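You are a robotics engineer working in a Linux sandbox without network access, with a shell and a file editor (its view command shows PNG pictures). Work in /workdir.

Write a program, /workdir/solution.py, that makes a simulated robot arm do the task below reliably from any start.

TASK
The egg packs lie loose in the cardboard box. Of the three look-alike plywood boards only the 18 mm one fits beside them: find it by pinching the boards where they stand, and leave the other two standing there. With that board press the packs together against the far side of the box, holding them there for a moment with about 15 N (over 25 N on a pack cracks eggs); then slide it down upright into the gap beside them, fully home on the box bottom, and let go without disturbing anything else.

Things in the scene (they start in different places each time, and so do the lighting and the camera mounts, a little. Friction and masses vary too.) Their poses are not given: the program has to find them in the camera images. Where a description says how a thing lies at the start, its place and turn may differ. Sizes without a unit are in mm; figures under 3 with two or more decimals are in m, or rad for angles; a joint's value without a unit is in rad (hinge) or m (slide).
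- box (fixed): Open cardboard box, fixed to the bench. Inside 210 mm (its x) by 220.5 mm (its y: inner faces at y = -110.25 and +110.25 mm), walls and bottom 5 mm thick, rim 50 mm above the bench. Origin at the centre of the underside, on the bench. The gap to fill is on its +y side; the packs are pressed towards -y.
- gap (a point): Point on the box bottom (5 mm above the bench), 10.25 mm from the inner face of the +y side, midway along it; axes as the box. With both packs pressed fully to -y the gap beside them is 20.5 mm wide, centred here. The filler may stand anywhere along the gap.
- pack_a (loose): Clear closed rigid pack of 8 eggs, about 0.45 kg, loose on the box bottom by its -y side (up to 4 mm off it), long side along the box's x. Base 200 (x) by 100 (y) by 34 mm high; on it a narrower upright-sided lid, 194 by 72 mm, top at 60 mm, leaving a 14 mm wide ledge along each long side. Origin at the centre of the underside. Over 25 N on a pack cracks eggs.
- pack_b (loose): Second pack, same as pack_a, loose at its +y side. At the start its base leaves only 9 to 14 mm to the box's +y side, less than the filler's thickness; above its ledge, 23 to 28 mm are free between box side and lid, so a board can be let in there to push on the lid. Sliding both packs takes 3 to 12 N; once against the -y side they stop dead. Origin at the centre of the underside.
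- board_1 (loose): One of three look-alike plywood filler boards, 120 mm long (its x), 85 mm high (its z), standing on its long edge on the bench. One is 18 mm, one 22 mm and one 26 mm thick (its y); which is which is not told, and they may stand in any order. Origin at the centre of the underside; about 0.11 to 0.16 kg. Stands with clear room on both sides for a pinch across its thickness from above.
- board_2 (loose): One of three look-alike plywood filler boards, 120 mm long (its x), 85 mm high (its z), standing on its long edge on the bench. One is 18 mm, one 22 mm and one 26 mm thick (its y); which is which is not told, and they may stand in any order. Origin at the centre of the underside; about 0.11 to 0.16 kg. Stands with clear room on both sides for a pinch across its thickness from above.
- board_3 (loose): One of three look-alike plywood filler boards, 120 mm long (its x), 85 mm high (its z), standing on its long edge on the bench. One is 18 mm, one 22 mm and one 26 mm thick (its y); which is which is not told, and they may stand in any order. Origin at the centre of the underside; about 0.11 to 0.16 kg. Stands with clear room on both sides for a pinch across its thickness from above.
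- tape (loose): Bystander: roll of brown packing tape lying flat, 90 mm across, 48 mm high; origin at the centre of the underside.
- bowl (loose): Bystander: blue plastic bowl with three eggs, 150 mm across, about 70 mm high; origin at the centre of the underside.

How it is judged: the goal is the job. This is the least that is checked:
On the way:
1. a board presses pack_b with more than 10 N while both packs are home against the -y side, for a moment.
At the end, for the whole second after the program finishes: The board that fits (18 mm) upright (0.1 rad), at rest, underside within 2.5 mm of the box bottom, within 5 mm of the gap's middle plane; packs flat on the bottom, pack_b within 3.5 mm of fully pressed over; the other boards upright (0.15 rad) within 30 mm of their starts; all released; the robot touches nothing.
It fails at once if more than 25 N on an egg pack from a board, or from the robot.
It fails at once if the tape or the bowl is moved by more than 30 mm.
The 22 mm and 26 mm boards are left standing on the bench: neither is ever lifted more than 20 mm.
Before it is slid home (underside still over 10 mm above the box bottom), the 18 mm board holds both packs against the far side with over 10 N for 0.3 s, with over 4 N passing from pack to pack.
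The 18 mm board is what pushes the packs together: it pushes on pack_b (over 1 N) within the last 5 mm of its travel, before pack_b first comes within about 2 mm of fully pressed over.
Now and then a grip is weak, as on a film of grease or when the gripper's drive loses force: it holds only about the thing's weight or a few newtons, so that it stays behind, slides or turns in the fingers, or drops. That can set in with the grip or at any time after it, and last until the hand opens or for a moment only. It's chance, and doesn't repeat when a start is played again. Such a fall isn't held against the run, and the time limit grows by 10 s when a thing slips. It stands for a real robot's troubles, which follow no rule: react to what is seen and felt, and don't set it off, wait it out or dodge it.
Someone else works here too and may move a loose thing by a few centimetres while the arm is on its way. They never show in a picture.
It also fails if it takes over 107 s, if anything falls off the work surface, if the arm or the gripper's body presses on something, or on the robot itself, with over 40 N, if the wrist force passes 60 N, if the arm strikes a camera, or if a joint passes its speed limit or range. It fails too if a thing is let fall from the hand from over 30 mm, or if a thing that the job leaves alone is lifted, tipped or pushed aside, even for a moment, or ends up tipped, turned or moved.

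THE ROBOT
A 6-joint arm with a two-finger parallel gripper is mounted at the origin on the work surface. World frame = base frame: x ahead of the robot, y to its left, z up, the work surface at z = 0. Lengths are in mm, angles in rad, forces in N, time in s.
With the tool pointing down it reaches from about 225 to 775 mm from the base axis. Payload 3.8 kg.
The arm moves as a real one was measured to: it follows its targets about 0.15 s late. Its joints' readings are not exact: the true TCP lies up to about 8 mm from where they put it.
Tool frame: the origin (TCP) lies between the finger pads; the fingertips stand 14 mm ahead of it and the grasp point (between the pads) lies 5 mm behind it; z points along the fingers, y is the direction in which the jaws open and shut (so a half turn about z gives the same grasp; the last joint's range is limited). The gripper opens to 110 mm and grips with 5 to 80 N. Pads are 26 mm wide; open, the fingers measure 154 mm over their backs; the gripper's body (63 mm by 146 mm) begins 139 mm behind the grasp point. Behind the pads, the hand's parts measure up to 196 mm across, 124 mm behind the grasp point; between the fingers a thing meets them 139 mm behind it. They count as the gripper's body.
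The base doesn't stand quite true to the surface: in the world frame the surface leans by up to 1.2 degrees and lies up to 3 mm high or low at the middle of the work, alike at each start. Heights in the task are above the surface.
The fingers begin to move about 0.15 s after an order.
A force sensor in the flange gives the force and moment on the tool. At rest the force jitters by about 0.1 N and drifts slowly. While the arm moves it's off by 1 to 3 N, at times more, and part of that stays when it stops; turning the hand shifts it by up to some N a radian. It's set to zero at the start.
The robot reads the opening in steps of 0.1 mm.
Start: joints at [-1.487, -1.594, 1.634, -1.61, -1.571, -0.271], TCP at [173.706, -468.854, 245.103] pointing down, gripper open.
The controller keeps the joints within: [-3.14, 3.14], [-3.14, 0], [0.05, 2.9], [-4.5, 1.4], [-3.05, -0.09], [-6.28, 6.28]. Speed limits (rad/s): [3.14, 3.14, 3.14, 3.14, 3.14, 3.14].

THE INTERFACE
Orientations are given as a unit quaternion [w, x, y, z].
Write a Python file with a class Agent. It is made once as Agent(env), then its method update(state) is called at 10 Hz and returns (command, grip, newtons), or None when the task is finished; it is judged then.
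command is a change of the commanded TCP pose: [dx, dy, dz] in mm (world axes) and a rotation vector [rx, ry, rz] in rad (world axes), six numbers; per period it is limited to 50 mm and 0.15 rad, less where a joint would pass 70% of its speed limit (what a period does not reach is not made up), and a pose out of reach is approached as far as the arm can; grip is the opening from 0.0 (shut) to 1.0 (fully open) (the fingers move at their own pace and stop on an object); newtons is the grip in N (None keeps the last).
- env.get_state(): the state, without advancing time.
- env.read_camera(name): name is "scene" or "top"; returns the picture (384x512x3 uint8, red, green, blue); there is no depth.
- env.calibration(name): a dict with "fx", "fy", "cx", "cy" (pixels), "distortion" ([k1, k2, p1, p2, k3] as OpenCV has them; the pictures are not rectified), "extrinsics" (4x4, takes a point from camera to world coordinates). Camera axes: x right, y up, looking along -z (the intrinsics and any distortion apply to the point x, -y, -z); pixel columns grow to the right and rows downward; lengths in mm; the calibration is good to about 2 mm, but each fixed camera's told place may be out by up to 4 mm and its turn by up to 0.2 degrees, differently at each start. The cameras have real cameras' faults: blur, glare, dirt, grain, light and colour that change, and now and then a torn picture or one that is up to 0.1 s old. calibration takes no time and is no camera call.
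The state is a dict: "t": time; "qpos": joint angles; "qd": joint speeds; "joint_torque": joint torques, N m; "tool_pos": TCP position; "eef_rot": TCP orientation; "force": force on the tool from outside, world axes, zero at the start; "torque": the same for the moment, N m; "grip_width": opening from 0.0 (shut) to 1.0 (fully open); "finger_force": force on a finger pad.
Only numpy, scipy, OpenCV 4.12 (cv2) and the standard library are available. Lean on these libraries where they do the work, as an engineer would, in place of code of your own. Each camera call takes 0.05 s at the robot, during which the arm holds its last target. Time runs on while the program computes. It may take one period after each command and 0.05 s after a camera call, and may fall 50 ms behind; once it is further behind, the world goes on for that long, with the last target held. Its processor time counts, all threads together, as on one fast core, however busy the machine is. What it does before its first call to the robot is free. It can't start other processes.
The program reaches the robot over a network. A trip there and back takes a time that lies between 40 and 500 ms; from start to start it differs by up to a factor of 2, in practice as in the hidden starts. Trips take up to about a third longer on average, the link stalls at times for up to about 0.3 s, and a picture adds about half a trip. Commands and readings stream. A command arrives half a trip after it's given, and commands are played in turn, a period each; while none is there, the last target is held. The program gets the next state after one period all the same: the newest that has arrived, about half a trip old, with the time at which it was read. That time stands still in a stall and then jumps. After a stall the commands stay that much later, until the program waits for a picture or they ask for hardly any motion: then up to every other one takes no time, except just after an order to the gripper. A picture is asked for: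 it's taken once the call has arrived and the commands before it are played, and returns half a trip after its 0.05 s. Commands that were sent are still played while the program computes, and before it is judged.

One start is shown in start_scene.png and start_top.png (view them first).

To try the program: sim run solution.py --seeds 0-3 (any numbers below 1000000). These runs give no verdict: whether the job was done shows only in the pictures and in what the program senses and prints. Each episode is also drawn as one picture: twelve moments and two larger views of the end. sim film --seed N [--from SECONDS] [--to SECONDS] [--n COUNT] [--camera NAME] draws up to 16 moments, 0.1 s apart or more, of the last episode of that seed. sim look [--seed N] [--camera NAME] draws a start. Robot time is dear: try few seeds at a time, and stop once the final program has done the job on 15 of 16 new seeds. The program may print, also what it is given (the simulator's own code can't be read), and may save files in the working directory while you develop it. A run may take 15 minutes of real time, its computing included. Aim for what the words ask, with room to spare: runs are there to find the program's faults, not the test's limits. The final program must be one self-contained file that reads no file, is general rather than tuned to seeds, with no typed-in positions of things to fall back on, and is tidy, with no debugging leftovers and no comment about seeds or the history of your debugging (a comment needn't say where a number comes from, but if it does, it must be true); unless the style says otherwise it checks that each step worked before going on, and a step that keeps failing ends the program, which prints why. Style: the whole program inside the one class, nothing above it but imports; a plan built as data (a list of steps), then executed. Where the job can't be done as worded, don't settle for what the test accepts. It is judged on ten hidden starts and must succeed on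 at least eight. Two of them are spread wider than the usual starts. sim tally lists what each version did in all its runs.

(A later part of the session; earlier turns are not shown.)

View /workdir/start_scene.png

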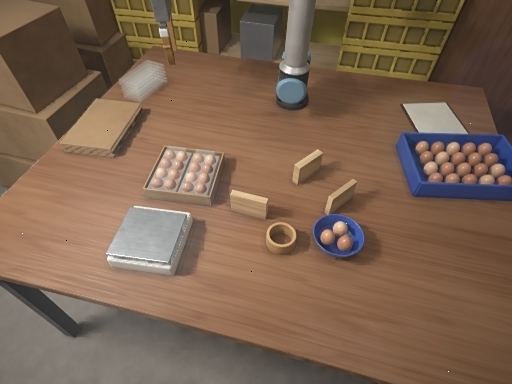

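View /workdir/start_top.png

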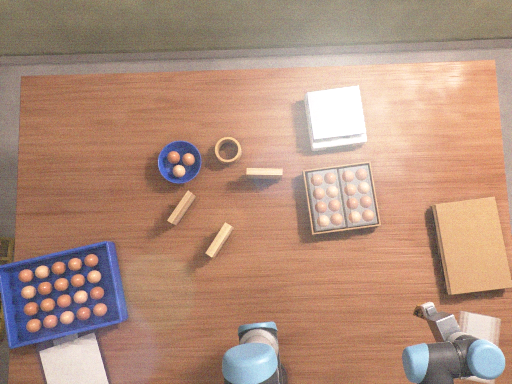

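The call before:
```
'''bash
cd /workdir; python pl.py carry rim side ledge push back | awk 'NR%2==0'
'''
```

```text
201 carry 26.12 [577.94 135.44 191.3 ] [ 0.17 -2.91  0.11] [ 0.29 -0.58 -2.11] [ 0.02 -0.03 -0.  ] 15.4 80.0
203 carry 26.30 [577.99 133.91 191.3 ] [ 0.44 -9.75  0.11] [ 0.64 -0.52 -2.22] [ 0.04 -0.03 -0.  ] 15.4 80.0
205 carry 26.52 [578.25 127.22 191.3 ] [  0.66 -15.95   0.12] [-0.36 -1.11 -1.99] [ 0.05 -0.03 -0.01] 15.4 80.0
207 carry 26.73 [578.66 116.66 191.31] [  0.88 -21.93   0.11] [ 0.23 -1.55 -2.14] [ 0.05 -0.02 -0.  ] 15.4 80.0
209 carry 26.93 [579.27 101.42 191.31] [  1.   -26.03   0.1 ] [ 1.04 -0.63 -2.58] [ 0.04 -0.03 -0.01] 15.4 80.0
211 carry 27.12 [579.91  84.83 191.32] [  1.16 -30.72   0.1 ] [ 0.98 -1.66 -1.81] [ 0.02 -0.03 -0.02] 15.4 80.0
213 carry 27.33 [580.77  62.71 191.32] [  1.14 -30.96   0.1 ] [ 0.36 -1.72 -2.1 ] [ 0.   -0.02 -0.01] 15.4 80.0
215 carry 27.53 [581.61  40.78 191.32] [  1.16 -31.6    0.1 ] [ 0.55 -2.22 -3.58] [ 0.   -0.02 -0.01] 15.4 80.0
217 carry 27.71 [582.35  21.1  191.31] [  1.24 -33.85   0.11] [ 0.97 -3.88 -0.75] [-0.02 -0.04 -0.02] 15.4 80.0
219 carry 27.93 [583.29  -3.91 191.31] [  1.07 -29.26   0.11] [ 2.68 -2.   -3.13] [-0.03 -0.03 -0.03] 15.4 80.0
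221 carry 28.13 [584.08 -24.95 191.31] [  0.97 -26.27   0.11] [ 1.18 -3.39 -3.32] [-0.04 -0.02 -0.02] 15.4 80.0
223 carry 28.32 [584.74 -43.22 191.3 ] [  0.87 -22.82   0.12] [ 0.12 -3.02 -0.77] [-0.05 -0.03 -0.03] 15.4 80.0
225 carry 28.53 [585.37 -60.1  191.3 ] [  0.64 -16.67   0.11] [-0.31 -3.48 -2.29] [-0.07 -0.02 -0.03] 15.4 80.0
227 carry 28.73 [585.82 -72.5  191.31] [  0.41 -10.05   0.11] [-0.05 -4.01 -1.9 ] [-0.07 -0.01 -0.03] 15.4 80.0
229 carry 28.93 [586.09 -80.29 191.3 ] [ 0.17 -3.02  0.11] [-0.86 -3.92 -2.08] [-0.07 -0.02 -0.03] 15.4 80.0
231 carry 29.13 [586.19 -82.99 191.3 ] [ 0.07 -0.32  0.12] [-0.8  -3.39 -1.61] [-0.04 -0.01 -0.03] 15.4 80.0
233 carry 29.33 [586.2  -83.27 191.31] [ 0.06 -0.04  0.11] [-0.77 -3.5  -1.52] [-0.03 -0.   -0.02] 15.4 80.0
235 carry 30.43 [586.2  -83.29 191.31] [ 0.06 -0.02 -5.36] [-0.68 -3.23 -1.54] [-0.02 -0.01 -0.03] 15.4 80.0
237 carry 30.63 [586.33 -83.34 188.02] [ -0.07   0.03 -26.13] [-0.13 -4.11  0.03] [-0.02 -0.01 -0.03] 15.4 80.0
239 carry 30.84 [586.3  -83.33 169.12] [ -0.03   0.02 -12.71] [-0.32 -3.59 -1.29] [-0.03 -0.01 -0.04] 15.4 80.0
241 carry 31.04 [586.12 -83.27 157.63] [ 0.14 -0.04 -1.22] [-0.18 -3.89 -1.64] [-0.03 -0.02 -0.03] 15.4 80.0
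243 carry 31.24 [586.18 -83.28 156.41] [ 0.08 -0.03  0.01] [-0.07 -3.67 -1.41] [-0.04 -0.02 -0.04] 15.4 80.0
245 rim 32.32 [586.2  -83.3  156.31] [ 0.06 -0.01  0.11] [-0.21 -3.85 -1.56] [-0.03 -0.01 -0.03] 15.4 80.0
247 rim 32.52 [586.2  -83.29 156.31] [ 0.06 -0.02  0.1 ] [-0.34 -3.76 -1.55] [-0.03 -0.02 -0.04] 15.4 80.0
249 rim 32.73 [586.2  -83.29 156.32] [ 0.06 -0.02  0.1 ] [-0.29 -3.87 -1.48] [-0.03 -0.02 -0.03] 15.4 80.0
251 rim 32.92 [586.19 -83.3  156.3 ] [ 0.07 -0.02 -0.49] [-0.26 -3.83 -1.43] [-0.03 -0.02 -0.03] 15.4 80.0
253 rim 33.12 [586.2  -83.29 156.04] [ 0.06 -0.02 -1.42] [-0.39 -3.55 -1.06] [-0.03 -0.02 -0.03] 15.4 80.0
255 rim 33.33 [586.2  -83.3  154.99] [ 0.06 -0.02 -1.58] [-0.2  -3.9  -1.39] [-0.03 -0.02 -0.03] 15.4 80.0
257 rim 33.52 [586.19 -83.29 153.84] [ 0.07 -0.02 -1.62] [-0.39 -4.   -1.39] [-0.03 -0.01 -0.03] 15.4 80.0
259 rim 33.72 [586.2  -83.29 152.65] [ 0.06 -0.02 -1.63] [-0.34 -3.4  -1.75] [-0.03 -0.01 -0.03] 15.4 80.0
261 rim 33.92 [586.19 -83.3  151.39] [ 0.07 -0.02 -1.57] [-0.44 -3.69 -1.89] [-0.03 -0.02 -0.03] 15.4 80.0
263 rim 34.12 [586.19 -83.29 150.24] [ 0.07 -0.02 -1.62] [-0.04 -3.75 -1.47] [-0.04 -0.02 -0.03] 15.4 80.0
265 rim 34.31 [586.19 -83.29 149.09] [ 0.08 -0.02 -1.67] [ 0.   -3.53 -1.86] [-0.02 -0.02 -0.02] 15.4 80.0
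267 rim 34.52 [586.19 -83.29 147.8 ] [ 0.07 -0.02 -1.58] [ 0.04 -3.15 -1.43] [-0.01 -0.03 -0.03] 15.4 80.0
269 rim 34.73 [586.19 -83.3  146.59] [ 0.08 -0.01 -1.57] [-0.14 -3.75 -1.92] [-0.03 -0.02 -0.03] 15.4 80.0
271 rim 34.92 [586.2  -83.29 145.39] [ 0.06 -0.02 -1.57] [-0.08 -3.64 -1.52] [-0.03 -0.02 -0.04] 15.4 80.0
273 rim 35.12 [586.19 -83.29 144.23] [ 0.07 -0.02 -1.62] [-0.36 -3.91 -1.54] [-0.03 -0.02 -0.03] 15.4 80.0
275 rim 35.30 [586.19 -83.29 143.14] [ 0.07 -0.02 -1.73] [-0.71 -3.64 -1.24] [-0.03 -0.01 -0.03] 15.4 80.0
277 rim 35.52 [586.19 -83.29 141.8 ] [ 0.07 -0.02 -1.58] [-0.72 -3.78 -1.52] [-0.03 -0.02 -0.04] 15.4 80.0
279 rim 35.73 [586.19 -83.3  140.59] [ 0.07 -0.02 -1.58] [ 0.06 -4.1  -0.81] [-0.03 -0.03 -0.04] 15.4 80.0
281 rim 35.92 [586.19 -83.29 139.45] [ 0.07 -0.02 -1.63] [-0.24 -3.49 -1.19] [-0.03 -0.02 -0.03] 15.4 80.0
283 rim 36.12 [586.19 -83.29 138.19] [ 0.07 -0.02 -1.57] [-0.32 -3.59 -1.29] [-0.04 -0.02 -0.03] 15.4 80.0
285 rim 36.33 [586.19 -83.29 136.99] [ 0.07 -0.03 -1.58] [-0.76 -3.46 -1.39] [-0.03 -0.01 -0.04] 15.4 80.0
287 rim 36.51 [586.19 -83.29 135.9 ] [ 0.07 -0.02 -1.68] [-0.84 -3.48 -1.54] [-0.03 -0.02 -0.03] 15.4 80.0
289 rim 36.73 [586.19 -83.29 134.6 ] [ 0.07 -0.02 -1.58] [-0.62 -3.48 -1.4 ] [-0.03 -0.02 -0.03] 15.4 80.0
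291 rim 36.92 [586.19 -83.29 133.39] [ 0.08 -0.03 -1.57] [-0.79 -3.84 -1.26] [-0.03 -0.02 -0.03] 15.4 80.0
293 rim 36.95 [586.19 -83.29 133.24] [ 0.07 -0.02 -2.62] [-0.39 -3.8  -1.51] [-0.03 -0.01 -0.03] 15.4 80.0
295 rim 37.32 [586.31 -83.4  132.27] [-0.05  0.08 -2.26] [-4.19 -2.64  9.4 ] [ 0.23  1.3  -0.  ] 15.4 80.0
297 rim 37.50 [586.4  -83.47 132.06] [-0.14  0.16 -2.04] [-8.82 -1.94 20.87] [ 0.61  2.93 -0.01] 15.4 80.0
299 rim 37.73 [586.45 -83.52 131.96] [-0.19  0.21 -1.95] [-12.05  -1.32  26.95] [ 0.87  3.91 -0.01] 15.4 80.0
301 rim 37.92 [586.46 -83.52 131.97] [-0.2   0.21 -1.95] [-11.96  -1.35  27.21] [ 0.89  3.96 -0.01] 15.4 80.0
303 rim 38.12 [586.47 -83.53 131.97] [-0.2   0.21 -1.96] [-11.86  -1.3   27.12] [ 0.88  3.96 -0.02] 15.4 80.0
307 side 39.46 [586.33 -83.34 132.71] [-0.06 -0.23  5.31] [ 0.1  -3.51 -1.86] [-0.03 -0.08 -0.03] 15.4 80.0
309 side 39.65 [586.26 -83.42 137.06] [ 0.07 -1.91  0.95] [-0.65 -3.18 -0.89] [-0.02 -0.02 -0.02] 15.4 80.0
311 side 39.84 [586.26 -84.44 137.85] [ 0.17 -3.82  0.17] [-0.97 -3.77 -1.55] [-0.03 -0.02 -0.04] 15.4 80.0
313 side 40.06 [586.32 -87.04 137.91] [ 0.22 -4.63  0.1 ] [-0.71 -3.73 -1.77] [-0.02 -0.01 -0.03] 15.4 80.0
315 side 40.27 [586.43 -90.56 137.91] [ 0.21 -4.36  0.11] [-0.69 -3.2  -1.31] [-0.03 -0.02 -0.04] 15.4 80.0
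317 side 40.44 [586.52 -93.25 137.9 ] [ 0.21 -4.09  0.12] [-0.29 -3.88 -2.02] [-0.04 -0.01 -0.03] 15.4 80.0
319 side 40.67 [586.63 -96.47 137.91] [ 0.13 -1.84  0.11] [-0.95 -3.83 -1.31] [-0.05 -0.01 -0.03] 15.4 80.0
321 side 40.85 [586.68 -97.86 137.91] [ 0.08 -0.44  0.11] [-1.03 -3.01 -1.13] [-0.03 -0.01 -0.02] 15.4 80.0
323 side 41.07 [586.69 -98.25 137.91] [ 0.07 -0.05  0.11] [-0.95 -3.37 -1.42] [-0.03 -0.01 -0.03] 15.4 80.0
325 side 41.27 [586.68 -98.27 137.9 ] [ 0.08 -0.03  0.12] [-1.11 -3.39 -1.41] [-0.02 -0.01 -0.03] 15.4 80.0
327 ledge 42.34 [586.69 -98.27 137.91] [ 0.07 -0.03  0.11] [-1.03 -3.39 -1.54] [-0.03 -0.01 -0.03] 15.4 80.0
329 ledge 42.55 [586.69 -98.28 137.91] [ 0.07 -0.02  0.1 ] [-0.89 -3.54 -1.29] [-0.02 -0.   -0.03] 15.4 80.0
331 ledge 42.75 [586.69 -98.27 137.92] [ 0.07 -0.03  0.1 ] [-0.96 -3.51 -1.54] [-0.03 -0.01 -0.03] 15.4 80.0
333 ledge 42.95 [586.69 -98.28 137.9 ] [ 0.07 -0.03 -0.48] [-0.92 -3.31 -1.54] [-0.03 -0.01 -0.03] 15.4 80.0
335 ledge 43.13 [586.69 -98.28 137.55] [ 0.07 -0.02 -0.74] [-0.75 -3.55 -1.48] [-0.03 -0.01 -0.03] 15.4 80.0
337 ledge 43.34 [586.69 -98.28 136.95] [ 0.07 -0.03 -0.73] [-1.01 -3.55 -1.06] [-0.03 -0.01 -0.03] 15.4 80.0
339 ledge 43.55 [586.69 -98.28 136.33] [ 0.07 -0.02 -0.71] [-0.81 -3.39 -1.23] [-0.03 -0.02 -0.03] 15.4 80.0
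341 ledge 43.74 [586.69 -98.28 135.74] [ 0.07 -0.02 -0.73] [-1.01 -3.55 -1.2 ] [-0.03 -0.   -0.03] 15.4 80.0
343 ledge 43.93 [586.69 -98.27 135.18] [ 0.07 -0.03 -0.76] [-1.05 -3.48 -1.45] [-0.02 -0.01 -0.03] 15.4 80.0
345 ledge 44.15 [586.68 -98.28 134.52] [ 0.08 -0.02 -0.71] [-0.88 -3.37 -1.39] [-0.02 -0.01 -0.03] 15.4 80.0
347 ledge 44.34 [586.7  -98.27 133.95] [ 0.06 -0.03 -0.73] [-0.56 -3.27 -1.27] [-0.03 -0.01 -0.03] 15.4 80.0
349 ledge 44.55 [586.69 -98.28 133.33] [ 0.07 -0.03 -0.72] [-1.21 -3.5  -1.42] [-0.03 -0.   -0.03] 15.4 80.0
351 ledge 44.74 [586.69 -98.27 132.76] [ 0.07 -0.03 -0.75] [-0.84 -3.55 -1.52] [-0.03 -0.   -0.03] 15.4 80.0
353 ledge 44.95 [586.68 -98.27 132.16] [ 0.08 -0.03 -0.74] [-0.95 -3.76 -1.55] [-0.03 -0.01 -0.03] 15.4 80.0
355 ledge 45.15 [586.69 -98.28 131.55] [ 0.07 -0.02 -0.73] [-0.86 -3.72 -2.06] [-0.03 -0.01 -0.03] 15.4 80.0
357 ledge 45.35 [586.69 -98.27 130.95] [ 0.07 -0.03 -0.74] [-0.69 -3.44 -1.71] [-0.03 -0.   -0.03] 15.4 80.0
359 ledge 45.53 [586.69 -98.27 130.41] [ 0.07 -0.03 -0.79] [-0.86 -3.37 -1.63] [-0.03 -0.01 -0.03] 15.4 80.0
361 ledge 45.73 [586.69 -98.28 129.8 ] [ 0.07 -0.02 -0.79] [-0.81 -3.62 -1.75] [-0.02 -0.01 -0.03] 15.4 80.0
363 ledge 45.95 [586.68 -98.27 129.15] [ 0.08 -0.03 -0.73] [-0.5  -3.22 -1.51] [-0.03 -0.01 -0.03] 15.4 80.0
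365 ledge 46.15 [586.68 -98.28 128.55] [ 0.08 -0.03 -0.73] [-0.87 -3.79 -1.81] [-0.04 -0.01 -0.03] 15.4 80.0
367 ledge 46.34 [586.68 -98.28 127.97] [ 0.08 -0.03 -0.75] [-0.88 -3.46 -1.66] [-0.03 -0.01 -0.03] 15.4 80.0
369 ledge 46.55 [586.69 -98.28 127.35] [ 0.07 -0.02 -0.74] [-0.54 -3.84 -1.79] [-0.03 -0.01 -0.03] 15.4 80.0
371 ledge 46.75 [586.68 -98.28 126.75] [ 0.08 -0.02 -0.73] [-0.65 -3.82 -1.18] [-0.04 -0.01 -0.03] 15.4 80.0
373 ledge 46.94 [586.69 -98.28 126.19] [ 0.07 -0.02 -0.77] [-0.19 -3.84 -1.45] [-0.03 -0.02 -0.03] 15.4 80.0
375 ledge 47.13 [586.69 -98.28 125.62] [ 0.07 -0.02 -0.8 ] [-0.14 -3.88 -1.56] [-0.03 -0.02 -0.03] 15.4 80.0
377 ledge 47.35 [586.69 -98.28 124.96] [ 0.07 -0.02 -0.74] [-0.43 -3.9  -1.68] [-0.04 -0.02 -0.03] 15.4 80.0
379 ledge 47.52 [586.69 -98.28 124.42] [ 0.07 -0.03 -0.81] [-0.64 -3.77 -1.71] [-0.03 -0.01 -0.03] 15.4 80.0
381 ledge 47.75 [586.68 -98.28 123.75] [ 0.07 -0.02 -0.74] [-0.42 -4.15 -1.41] [-0.03 -0.02 -0.04] 15.4 80.0
383 ledge 47.95 [586.68 -98.28 123.15] [ 0.08 -0.03 -0.74] [-0.21 -3.68 -1.55] [-0.03 -0.01 -0.03] 15.4 80.0
385 ledge 48.13 [586.68 -98.28 122.61] [ 0.08 -0.02 -0.8 ] [-0.73 -3.59 -1.66] [-0.03 -0.02 -0.03] 15.4 80.0
387 ledge 48.35 [586.68 -98.27 121.96] [ 0.08 -0.03 -0.74] [-0.31 -3.51 -1.61] [-0.03 -0.02 -0.03] 15.4 80.0
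389 ledge 48.54 [586.79 -98.32 121.59] [-0.03  0.02 -0.97] [-1.29 -2.96  1.77] [ 0.02  0.16 -0.02] 15.4 80.0
391 ledge 48.75 [586.95 -98.4  121.35] [-0.19  0.1  -0.74] [-2.73 -2.89  6.82] [ 0.13  0.49 -0.02] 15.4 80.0
393 ledge 48.95 [587.02 -98.42 121.33] [-0.26  0.11 -0.71] [-2.97 -2.7   7.82] [ 0.19  0.63 -0.02] 15.4 80.0
395 ledge 49.14 [587.01 -98.41 121.33] [-0.26  0.11 -0.72] [-2.92 -2.61  8.33] [ 0.19  0.65 -0.02] 15.4 80.0
397 ledge 49.35 [587.01 -98.4  121.32] [-0.25  0.1  -0.71] [-3.04 -2.78  7.98] [ 0.19  0.66 -0.02] 15.4 80.0
399 ledge 49.55 [587.01 -98.41 121.33] [-0.26  0.1  -0.72] [-2.98 -2.58  8.04] [ 0.2   0.66 -0.02] 15.4 80.0
403 push 50.83 [586.69 -98.28 123.05] [ 0.07 -0.02  1.06] [-0.49 -3.55 -1.62] [-0.02 -0.02 -0.03] 15.4 80.0
405 push 51.02 [586.7  -98.29 123.96] [ 0.06 -0.01  0.16] [-0.56 -3.56 -1.77] [-0.03 -0.01 -0.03] 15.4 80.0
407 push 51.21 [586.68 -98.28 124.  ] [ 0.08 -0.03  0.11] [-0.38 -3.33 -1.51] [-0.03 -0.02 -0.03] 15.4 80.0
409 push 51.42 [586.68 -98.28 124.01] [ 0.1  -0.62  0.11] [-0.54 -3.5  -1.49] [-0.02 -0.01 -0.03] 15.4 80.0
411 push 51.61 [586.69 -98.65 124.01] [ 0.11 -0.85  0.11] [-0.62 -3.54 -2.17] [-0.03 -0.01 -0.03] 15.4 80.0
413 push 51.83 [586.72 -99.29 124.02] [ 0.1  -0.81  0.09] [-0.79 -3.41 -1.97] [-0.03 -0.01 -0.03] 15.4 80.0
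415 push 52.02 [586.74 -99.86 124.01] [ 0.1  -0.85  0.1 ] [-0.93 -3.43 -1.73] [-0.03 -0.   -0.03] 15.4 80.0
417 push 52.21 [ 586.75 -100.42  124.01] [ 0.11 -0.89  0.1 ] [-0.65 -3.57 -1.81] [-0.03 -0.   -0.02] 15.4 80.0
419 push 52.42 [ 586.77 -101.05  124.  ] [ 0.11 -0.85  0.12] [-1.08 -3.42 -2.02] [-0.02 -0.01 -0.03] 15.4 80.0
421 push 52.61 [ 586.79 -101.6   124.01] [ 0.11 -0.9   0.11] [-0.94 -3.11 -1.73] [-0.03 -0.01 -0.03] 15.4 80.0
423 push 52.83 [ 586.81 -102.26  124.01] [ 0.11 -0.84  0.11] [-0.68 -3.67 -1.53] [-0.04 -0.01 -0.03] 15.4 80.0
425 push 53.02 [ 586.83 -102.83  124.01] [ 0.11 -0.87  0.11] [-0.39 -3.61 -1.75] [-0.03 -0.01 -0.03] 15.4 80.0
427 push 53.23 [ 586.85 -103.45  124.01] [ 0.11 -0.85  0.11] [-0.4  -3.65 -1.96] [-0.03 -0.02 -0.03] 15.4 80.0
429 push 53.42 [ 586.87 -104.05  123.99] [ 0.11 -0.85  0.12] [-0.68 -3.4  -1.78] [-0.03 -0.01 -0.03] 15.4 80.0
431 push 53.62 [ 586.89 -104.6   124.01] [ 0.11 -0.9   0.11] [-0.56 -3.87 -1.78] [-0.03 -0.01 -0.03] 15.4 80.0
433 push 53.83 [ 586.91 -105.23  124.01] [ 0.11 -0.87  0.1 ] [-0.7  -3.86 -1.64] [-0.03 -0.01 -0.03] 15.4 80.0
435 push 53.99 [ 586.93 -105.69  124.  ] [ 0.11 -1.01  0.12] [-0.71 -3.02 -1.47] [ 0.18 -0.02 -0.05] 15.4 80.0
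437 push 54.23 [ 586.93 -106.24  123.98] [ 0.13 -1.06  0.14] [-0.81 -2.62 -1.16] [ 0.44  0.1  -0.1 ] 15.4 80.0
439 push 54.41 [ 586.94 -106.72  123.97] [ 0.14 -1.18  0.15] [-0.73 -1.96 -0.89] [ 0.57  0.08 -0.04] 15.4 80.0
441 push 54.62 [ 586.99 -107.37  123.98] [ 0.11 -1.13  0.14] [-0.6  -1.99 -0.66] [ 0.57  0.03 -0.04] 15.4 80.0
443 push 54.82 [ 587.   -107.94  123.98] [ 0.11 -1.16  0.14] [-0.47 -2.02 -1.11] [ 0.57  0.02 -0.04] 15.4 80.0
445 push 55.02 [ 587.03 -108.55  123.99] [ 0.11 -1.15  0.13] [-0.8  -2.06 -1.13] [ 0.57  0.03 -0.04] 15.4 80.0
447 push 55.23 [ 587.05 -109.17  123.98] [ 0.1  -1.13  0.13] [-0.8  -2.1  -1.33] [ 0.59  0.03 -0.04] 15.4 80.0
449 push 55.42 [ 587.06 -109.78  123.98] [ 0.11 -1.12  0.13] [-0.87 -1.95 -1.15] [ 0.58  0.02 -0.04] 15.4 80.0
451 push 55.62 [ 587.09 -110.36  123.98] [ 0.1  -1.13  0.14] [-1.02 -1.99 -1.18] [ 0.58  0.04 -0.04] 15.4 80.0
453 push 55.83 [ 587.12 -110.96  123.99] [ 0.1  -1.13  0.13] [-0.92 -1.87 -1.02] [ 0.58  0.02 -0.04] 15.4 80.0
455 push 56.02 [ 587.15 -111.46  123.99] [ 0.09 -1.24  0.13] [-0.74 -1.27 -0.46] [ 0.88  0.03 -0.1 ] 15.4 80.0
457 push 56.22 [ 587.15 -111.94  123.97] [ 0.11 -1.36  0.14] [-1.09 -0.5  -0.75] [ 1.23  0.09 -0.1 ] 15.4 80.0
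459 push 56.39 [ 587.16 -112.44  123.97] [ 0.11 -1.46  0.15] [-0.54 -0.79 -0.89] [ 1.11  0.1  -0.07] 15.4 80.0
461 push 56.62 [ 587.19 -113.12  123.97] [ 0.1  -1.37  0.14] [-0.67 -0.18 -0.74] [ 1.3   0.09 -0.08] 15.4 80.0
463 push 56.83 [ 587.25 -113.43  123.97] [ 0.07 -1.67  0.15] [-0.34  1.76 -0.28] [ 2.02  0.02 -0.13] 15.4 80.0
465 push 57.02 [ 587.35 -113.76  123.98] [-0.02 -1.93  0.14] [0.19 3.08 0.03] [ 2.65 -0.16 -0.22] 15.4 80.0
467 push 57.23 [ 587.44 -114.08  123.99] [-0.08 -2.21  0.12] [0.82 5.08 0.84] [ 3.32 -0.27 -0.29] 15.4 80.0
469 push 57.42 [ 587.48 -114.35  123.99] [-0.11 -2.55  0.12] [0.42 7.33 1.41] [ 4.11 -0.19 -0.33] 15.4 80.0
471 push 57.60 [ 587.49 -114.59  123.97] [-0.1  -2.91  0.14] [0.02 9.56 2.21] [ 4.87 -0.08 -0.35] 15.4 80.0
473 push 57.81 [ 587.49 -114.85  123.94] [-0.1  -2.64  0.18] [-0.01 11.33  2.99] [ 5.73  0.05 -0.38] 15.4 80.0
475 push 58.02 [ 587.51 -114.93  123.95] [-0.12 -2.56  0.17] [-0.25 12.06  3.27] [ 6.02  0.11 -0.39] 15.4 80.0
477 push 58.19 [ 587.51 -114.94  123.94] [-0.11 -2.56  0.18] [-0.28 12.2   3.21] [ 6.03  0.11 -0.38] 15.4 80.0
479 push 58.42 [ 587.5  -114.93  123.93] [-0.11 -2.56  0.18] [-0.21 12.23  3.16] [ 6.03  0.08 -0.38] 15.4 80.0
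481 push 58.55 [ 587.51 -114.94  123.93] [-0.11 -2.55  0.18] [-0.12 12.12  3.17] [ 6.03  0.08 -0.39] 15.4 80.0
483 back 59.73 [ 587.51 -114.93  123.93] [-0.11 -2.52  0.18] [-0.32 12.24  3.23] [ 6.06  0.07 -0.38] 15.4 80.0
485 back 59.93 [ 587.51 -114.9   123.94] [-0.12 -2.44  0.18] [-0.16 12.2   3.09] [ 6.03  0.05 -0.39] 15.4 80.0
487 back 60.13 [ 587.52 -114.83  123.94] [-0.14 -2.35  0.18] [-0.01 12.1   2.95] [ 5.99  0.   -0.39] 15.4 80.0
489 back 60.34 [ 587.52 -114.78  123.94] [-0.15 -2.17  0.18] [ 0.21 11.51  2.37] [ 5.73 -0.06 -0.38] 15.4 80.0
491 back 60.52 [ 587.52 -114.7   123.92] [-0.15 -1.98  0.19] [ 0.19 10.67  2.22] [ 5.44 -0.12 -0.37] 15.4 80.0
493 back 60.74 [ 587.51 -114.58  123.92] [-0.15 -1.78  0.2 ] [0.83 9.58 1.43] [ 5.04 -0.23 -0.36] 15.4 80.0
495 back 60.92 [ 587.5  -114.47  123.92] [-0.15 -1.55  0.2 ] [0.77 8.56 0.98] [ 4.66 -0.33 -0.35] 15.4 80.0
497 back 61.14 [ 587.5  -114.31  123.92] [-0.17 -1.35  0.2 ] [1.05 6.97 0.48] [ 4.13 -0.45 -0.34] 15.4 80.0
499 back 61.34 [ 587.47 -114.16  123.89] [-0.15 -1.12  0.22] [ 1.27  5.59 -0.24] [ 3.61 -0.49 -0.33] 15.4 80.0
501 back 61.54 [ 587.42 -114.01  123.88] [-0.11 -0.88  0.24] [ 1.12  4.4  -0.93] [ 3.12 -0.51 -0.31] 15.4 80.0
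503 back 61.74 [ 587.39 -113.88  123.89] [-0.09 -0.64  0.23] [ 1.29  3.41 -1.36] [ 2.63 -0.5  -0.3 ] 15.4 80.0
505 back 61.94 [ 587.34 -113.69  123.87] [-0.06 -0.45  0.25] [ 1.03  2.02 -1.81] [ 2.08 -0.45 -0.28] 15.4 80.0
507 back 62.14 [ 587.29 -113.53  123.89] [-0.02 -0.26  0.23] [ 0.53  0.41 -1.89] [ 1.59 -0.36 -0.24] 15.4 80.0
509 back 62.34 [ 587.24 -113.37  123.91] [ 0.02 -0.1   0.21] [ 0.42 -0.63 -1.89] [ 1.16 -0.25 -0.2 ] 15.4 80.0
511 back 62.54 [ 587.2  -113.2   123.92] [0.05 0.03 0.2 ] [-0.17 -1.7  -1.85] [ 0.77 -0.16 -0.15] 15.4 80.0
513 back 62.74 [ 587.18 -113.04  123.96] [0.06 0.12 0.16] [-0.35 -2.46 -1.71] [ 0.43 -0.08 -0.1 ] 15.4 80.0
515 back 62.93 [ 587.17 -112.91  123.98] [0.07 0.18 0.13] [-0.3  -3.09 -1.61] [ 0.16 -0.03 -0.07] 15.4 80.0
517 back 63.14 [ 587.16 -112.78  124.01] [0.07 0.2  0.1 ] [-0.67 -3.81 -1.31] [-0.03 -0.02 -0.04] 15.4 80.0
519 back 63.32 [ 587.15 -112.63  124.01] [0.08 0.12 0.1 ] [-0.59 -3.75 -1.22] [-0.04 -0.02 -0.03] 15.4 80.0
521 back 63.53 [ 587.15 -112.51  124.  ] [0.08 0.01 0.11] [-0.73 -3.77 -1.28] [-0.03 -0.02 -0.03] 15.4 80.0
523 back 63.74 [ 587.14 -112.48  124.  ] [ 0.09 -0.02  0.11] [-0.79 -3.59 -1.35] [-0.03 -0.02 -0.03] 15.4 80.0
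525 back 63.93 [ 587.15 -112.47  124.01] [ 0.08 -0.02  0.11] [-0.71 -3.76 -1.1 ] [-0.03 -0.01 -0.03] 15.4 80.0
```

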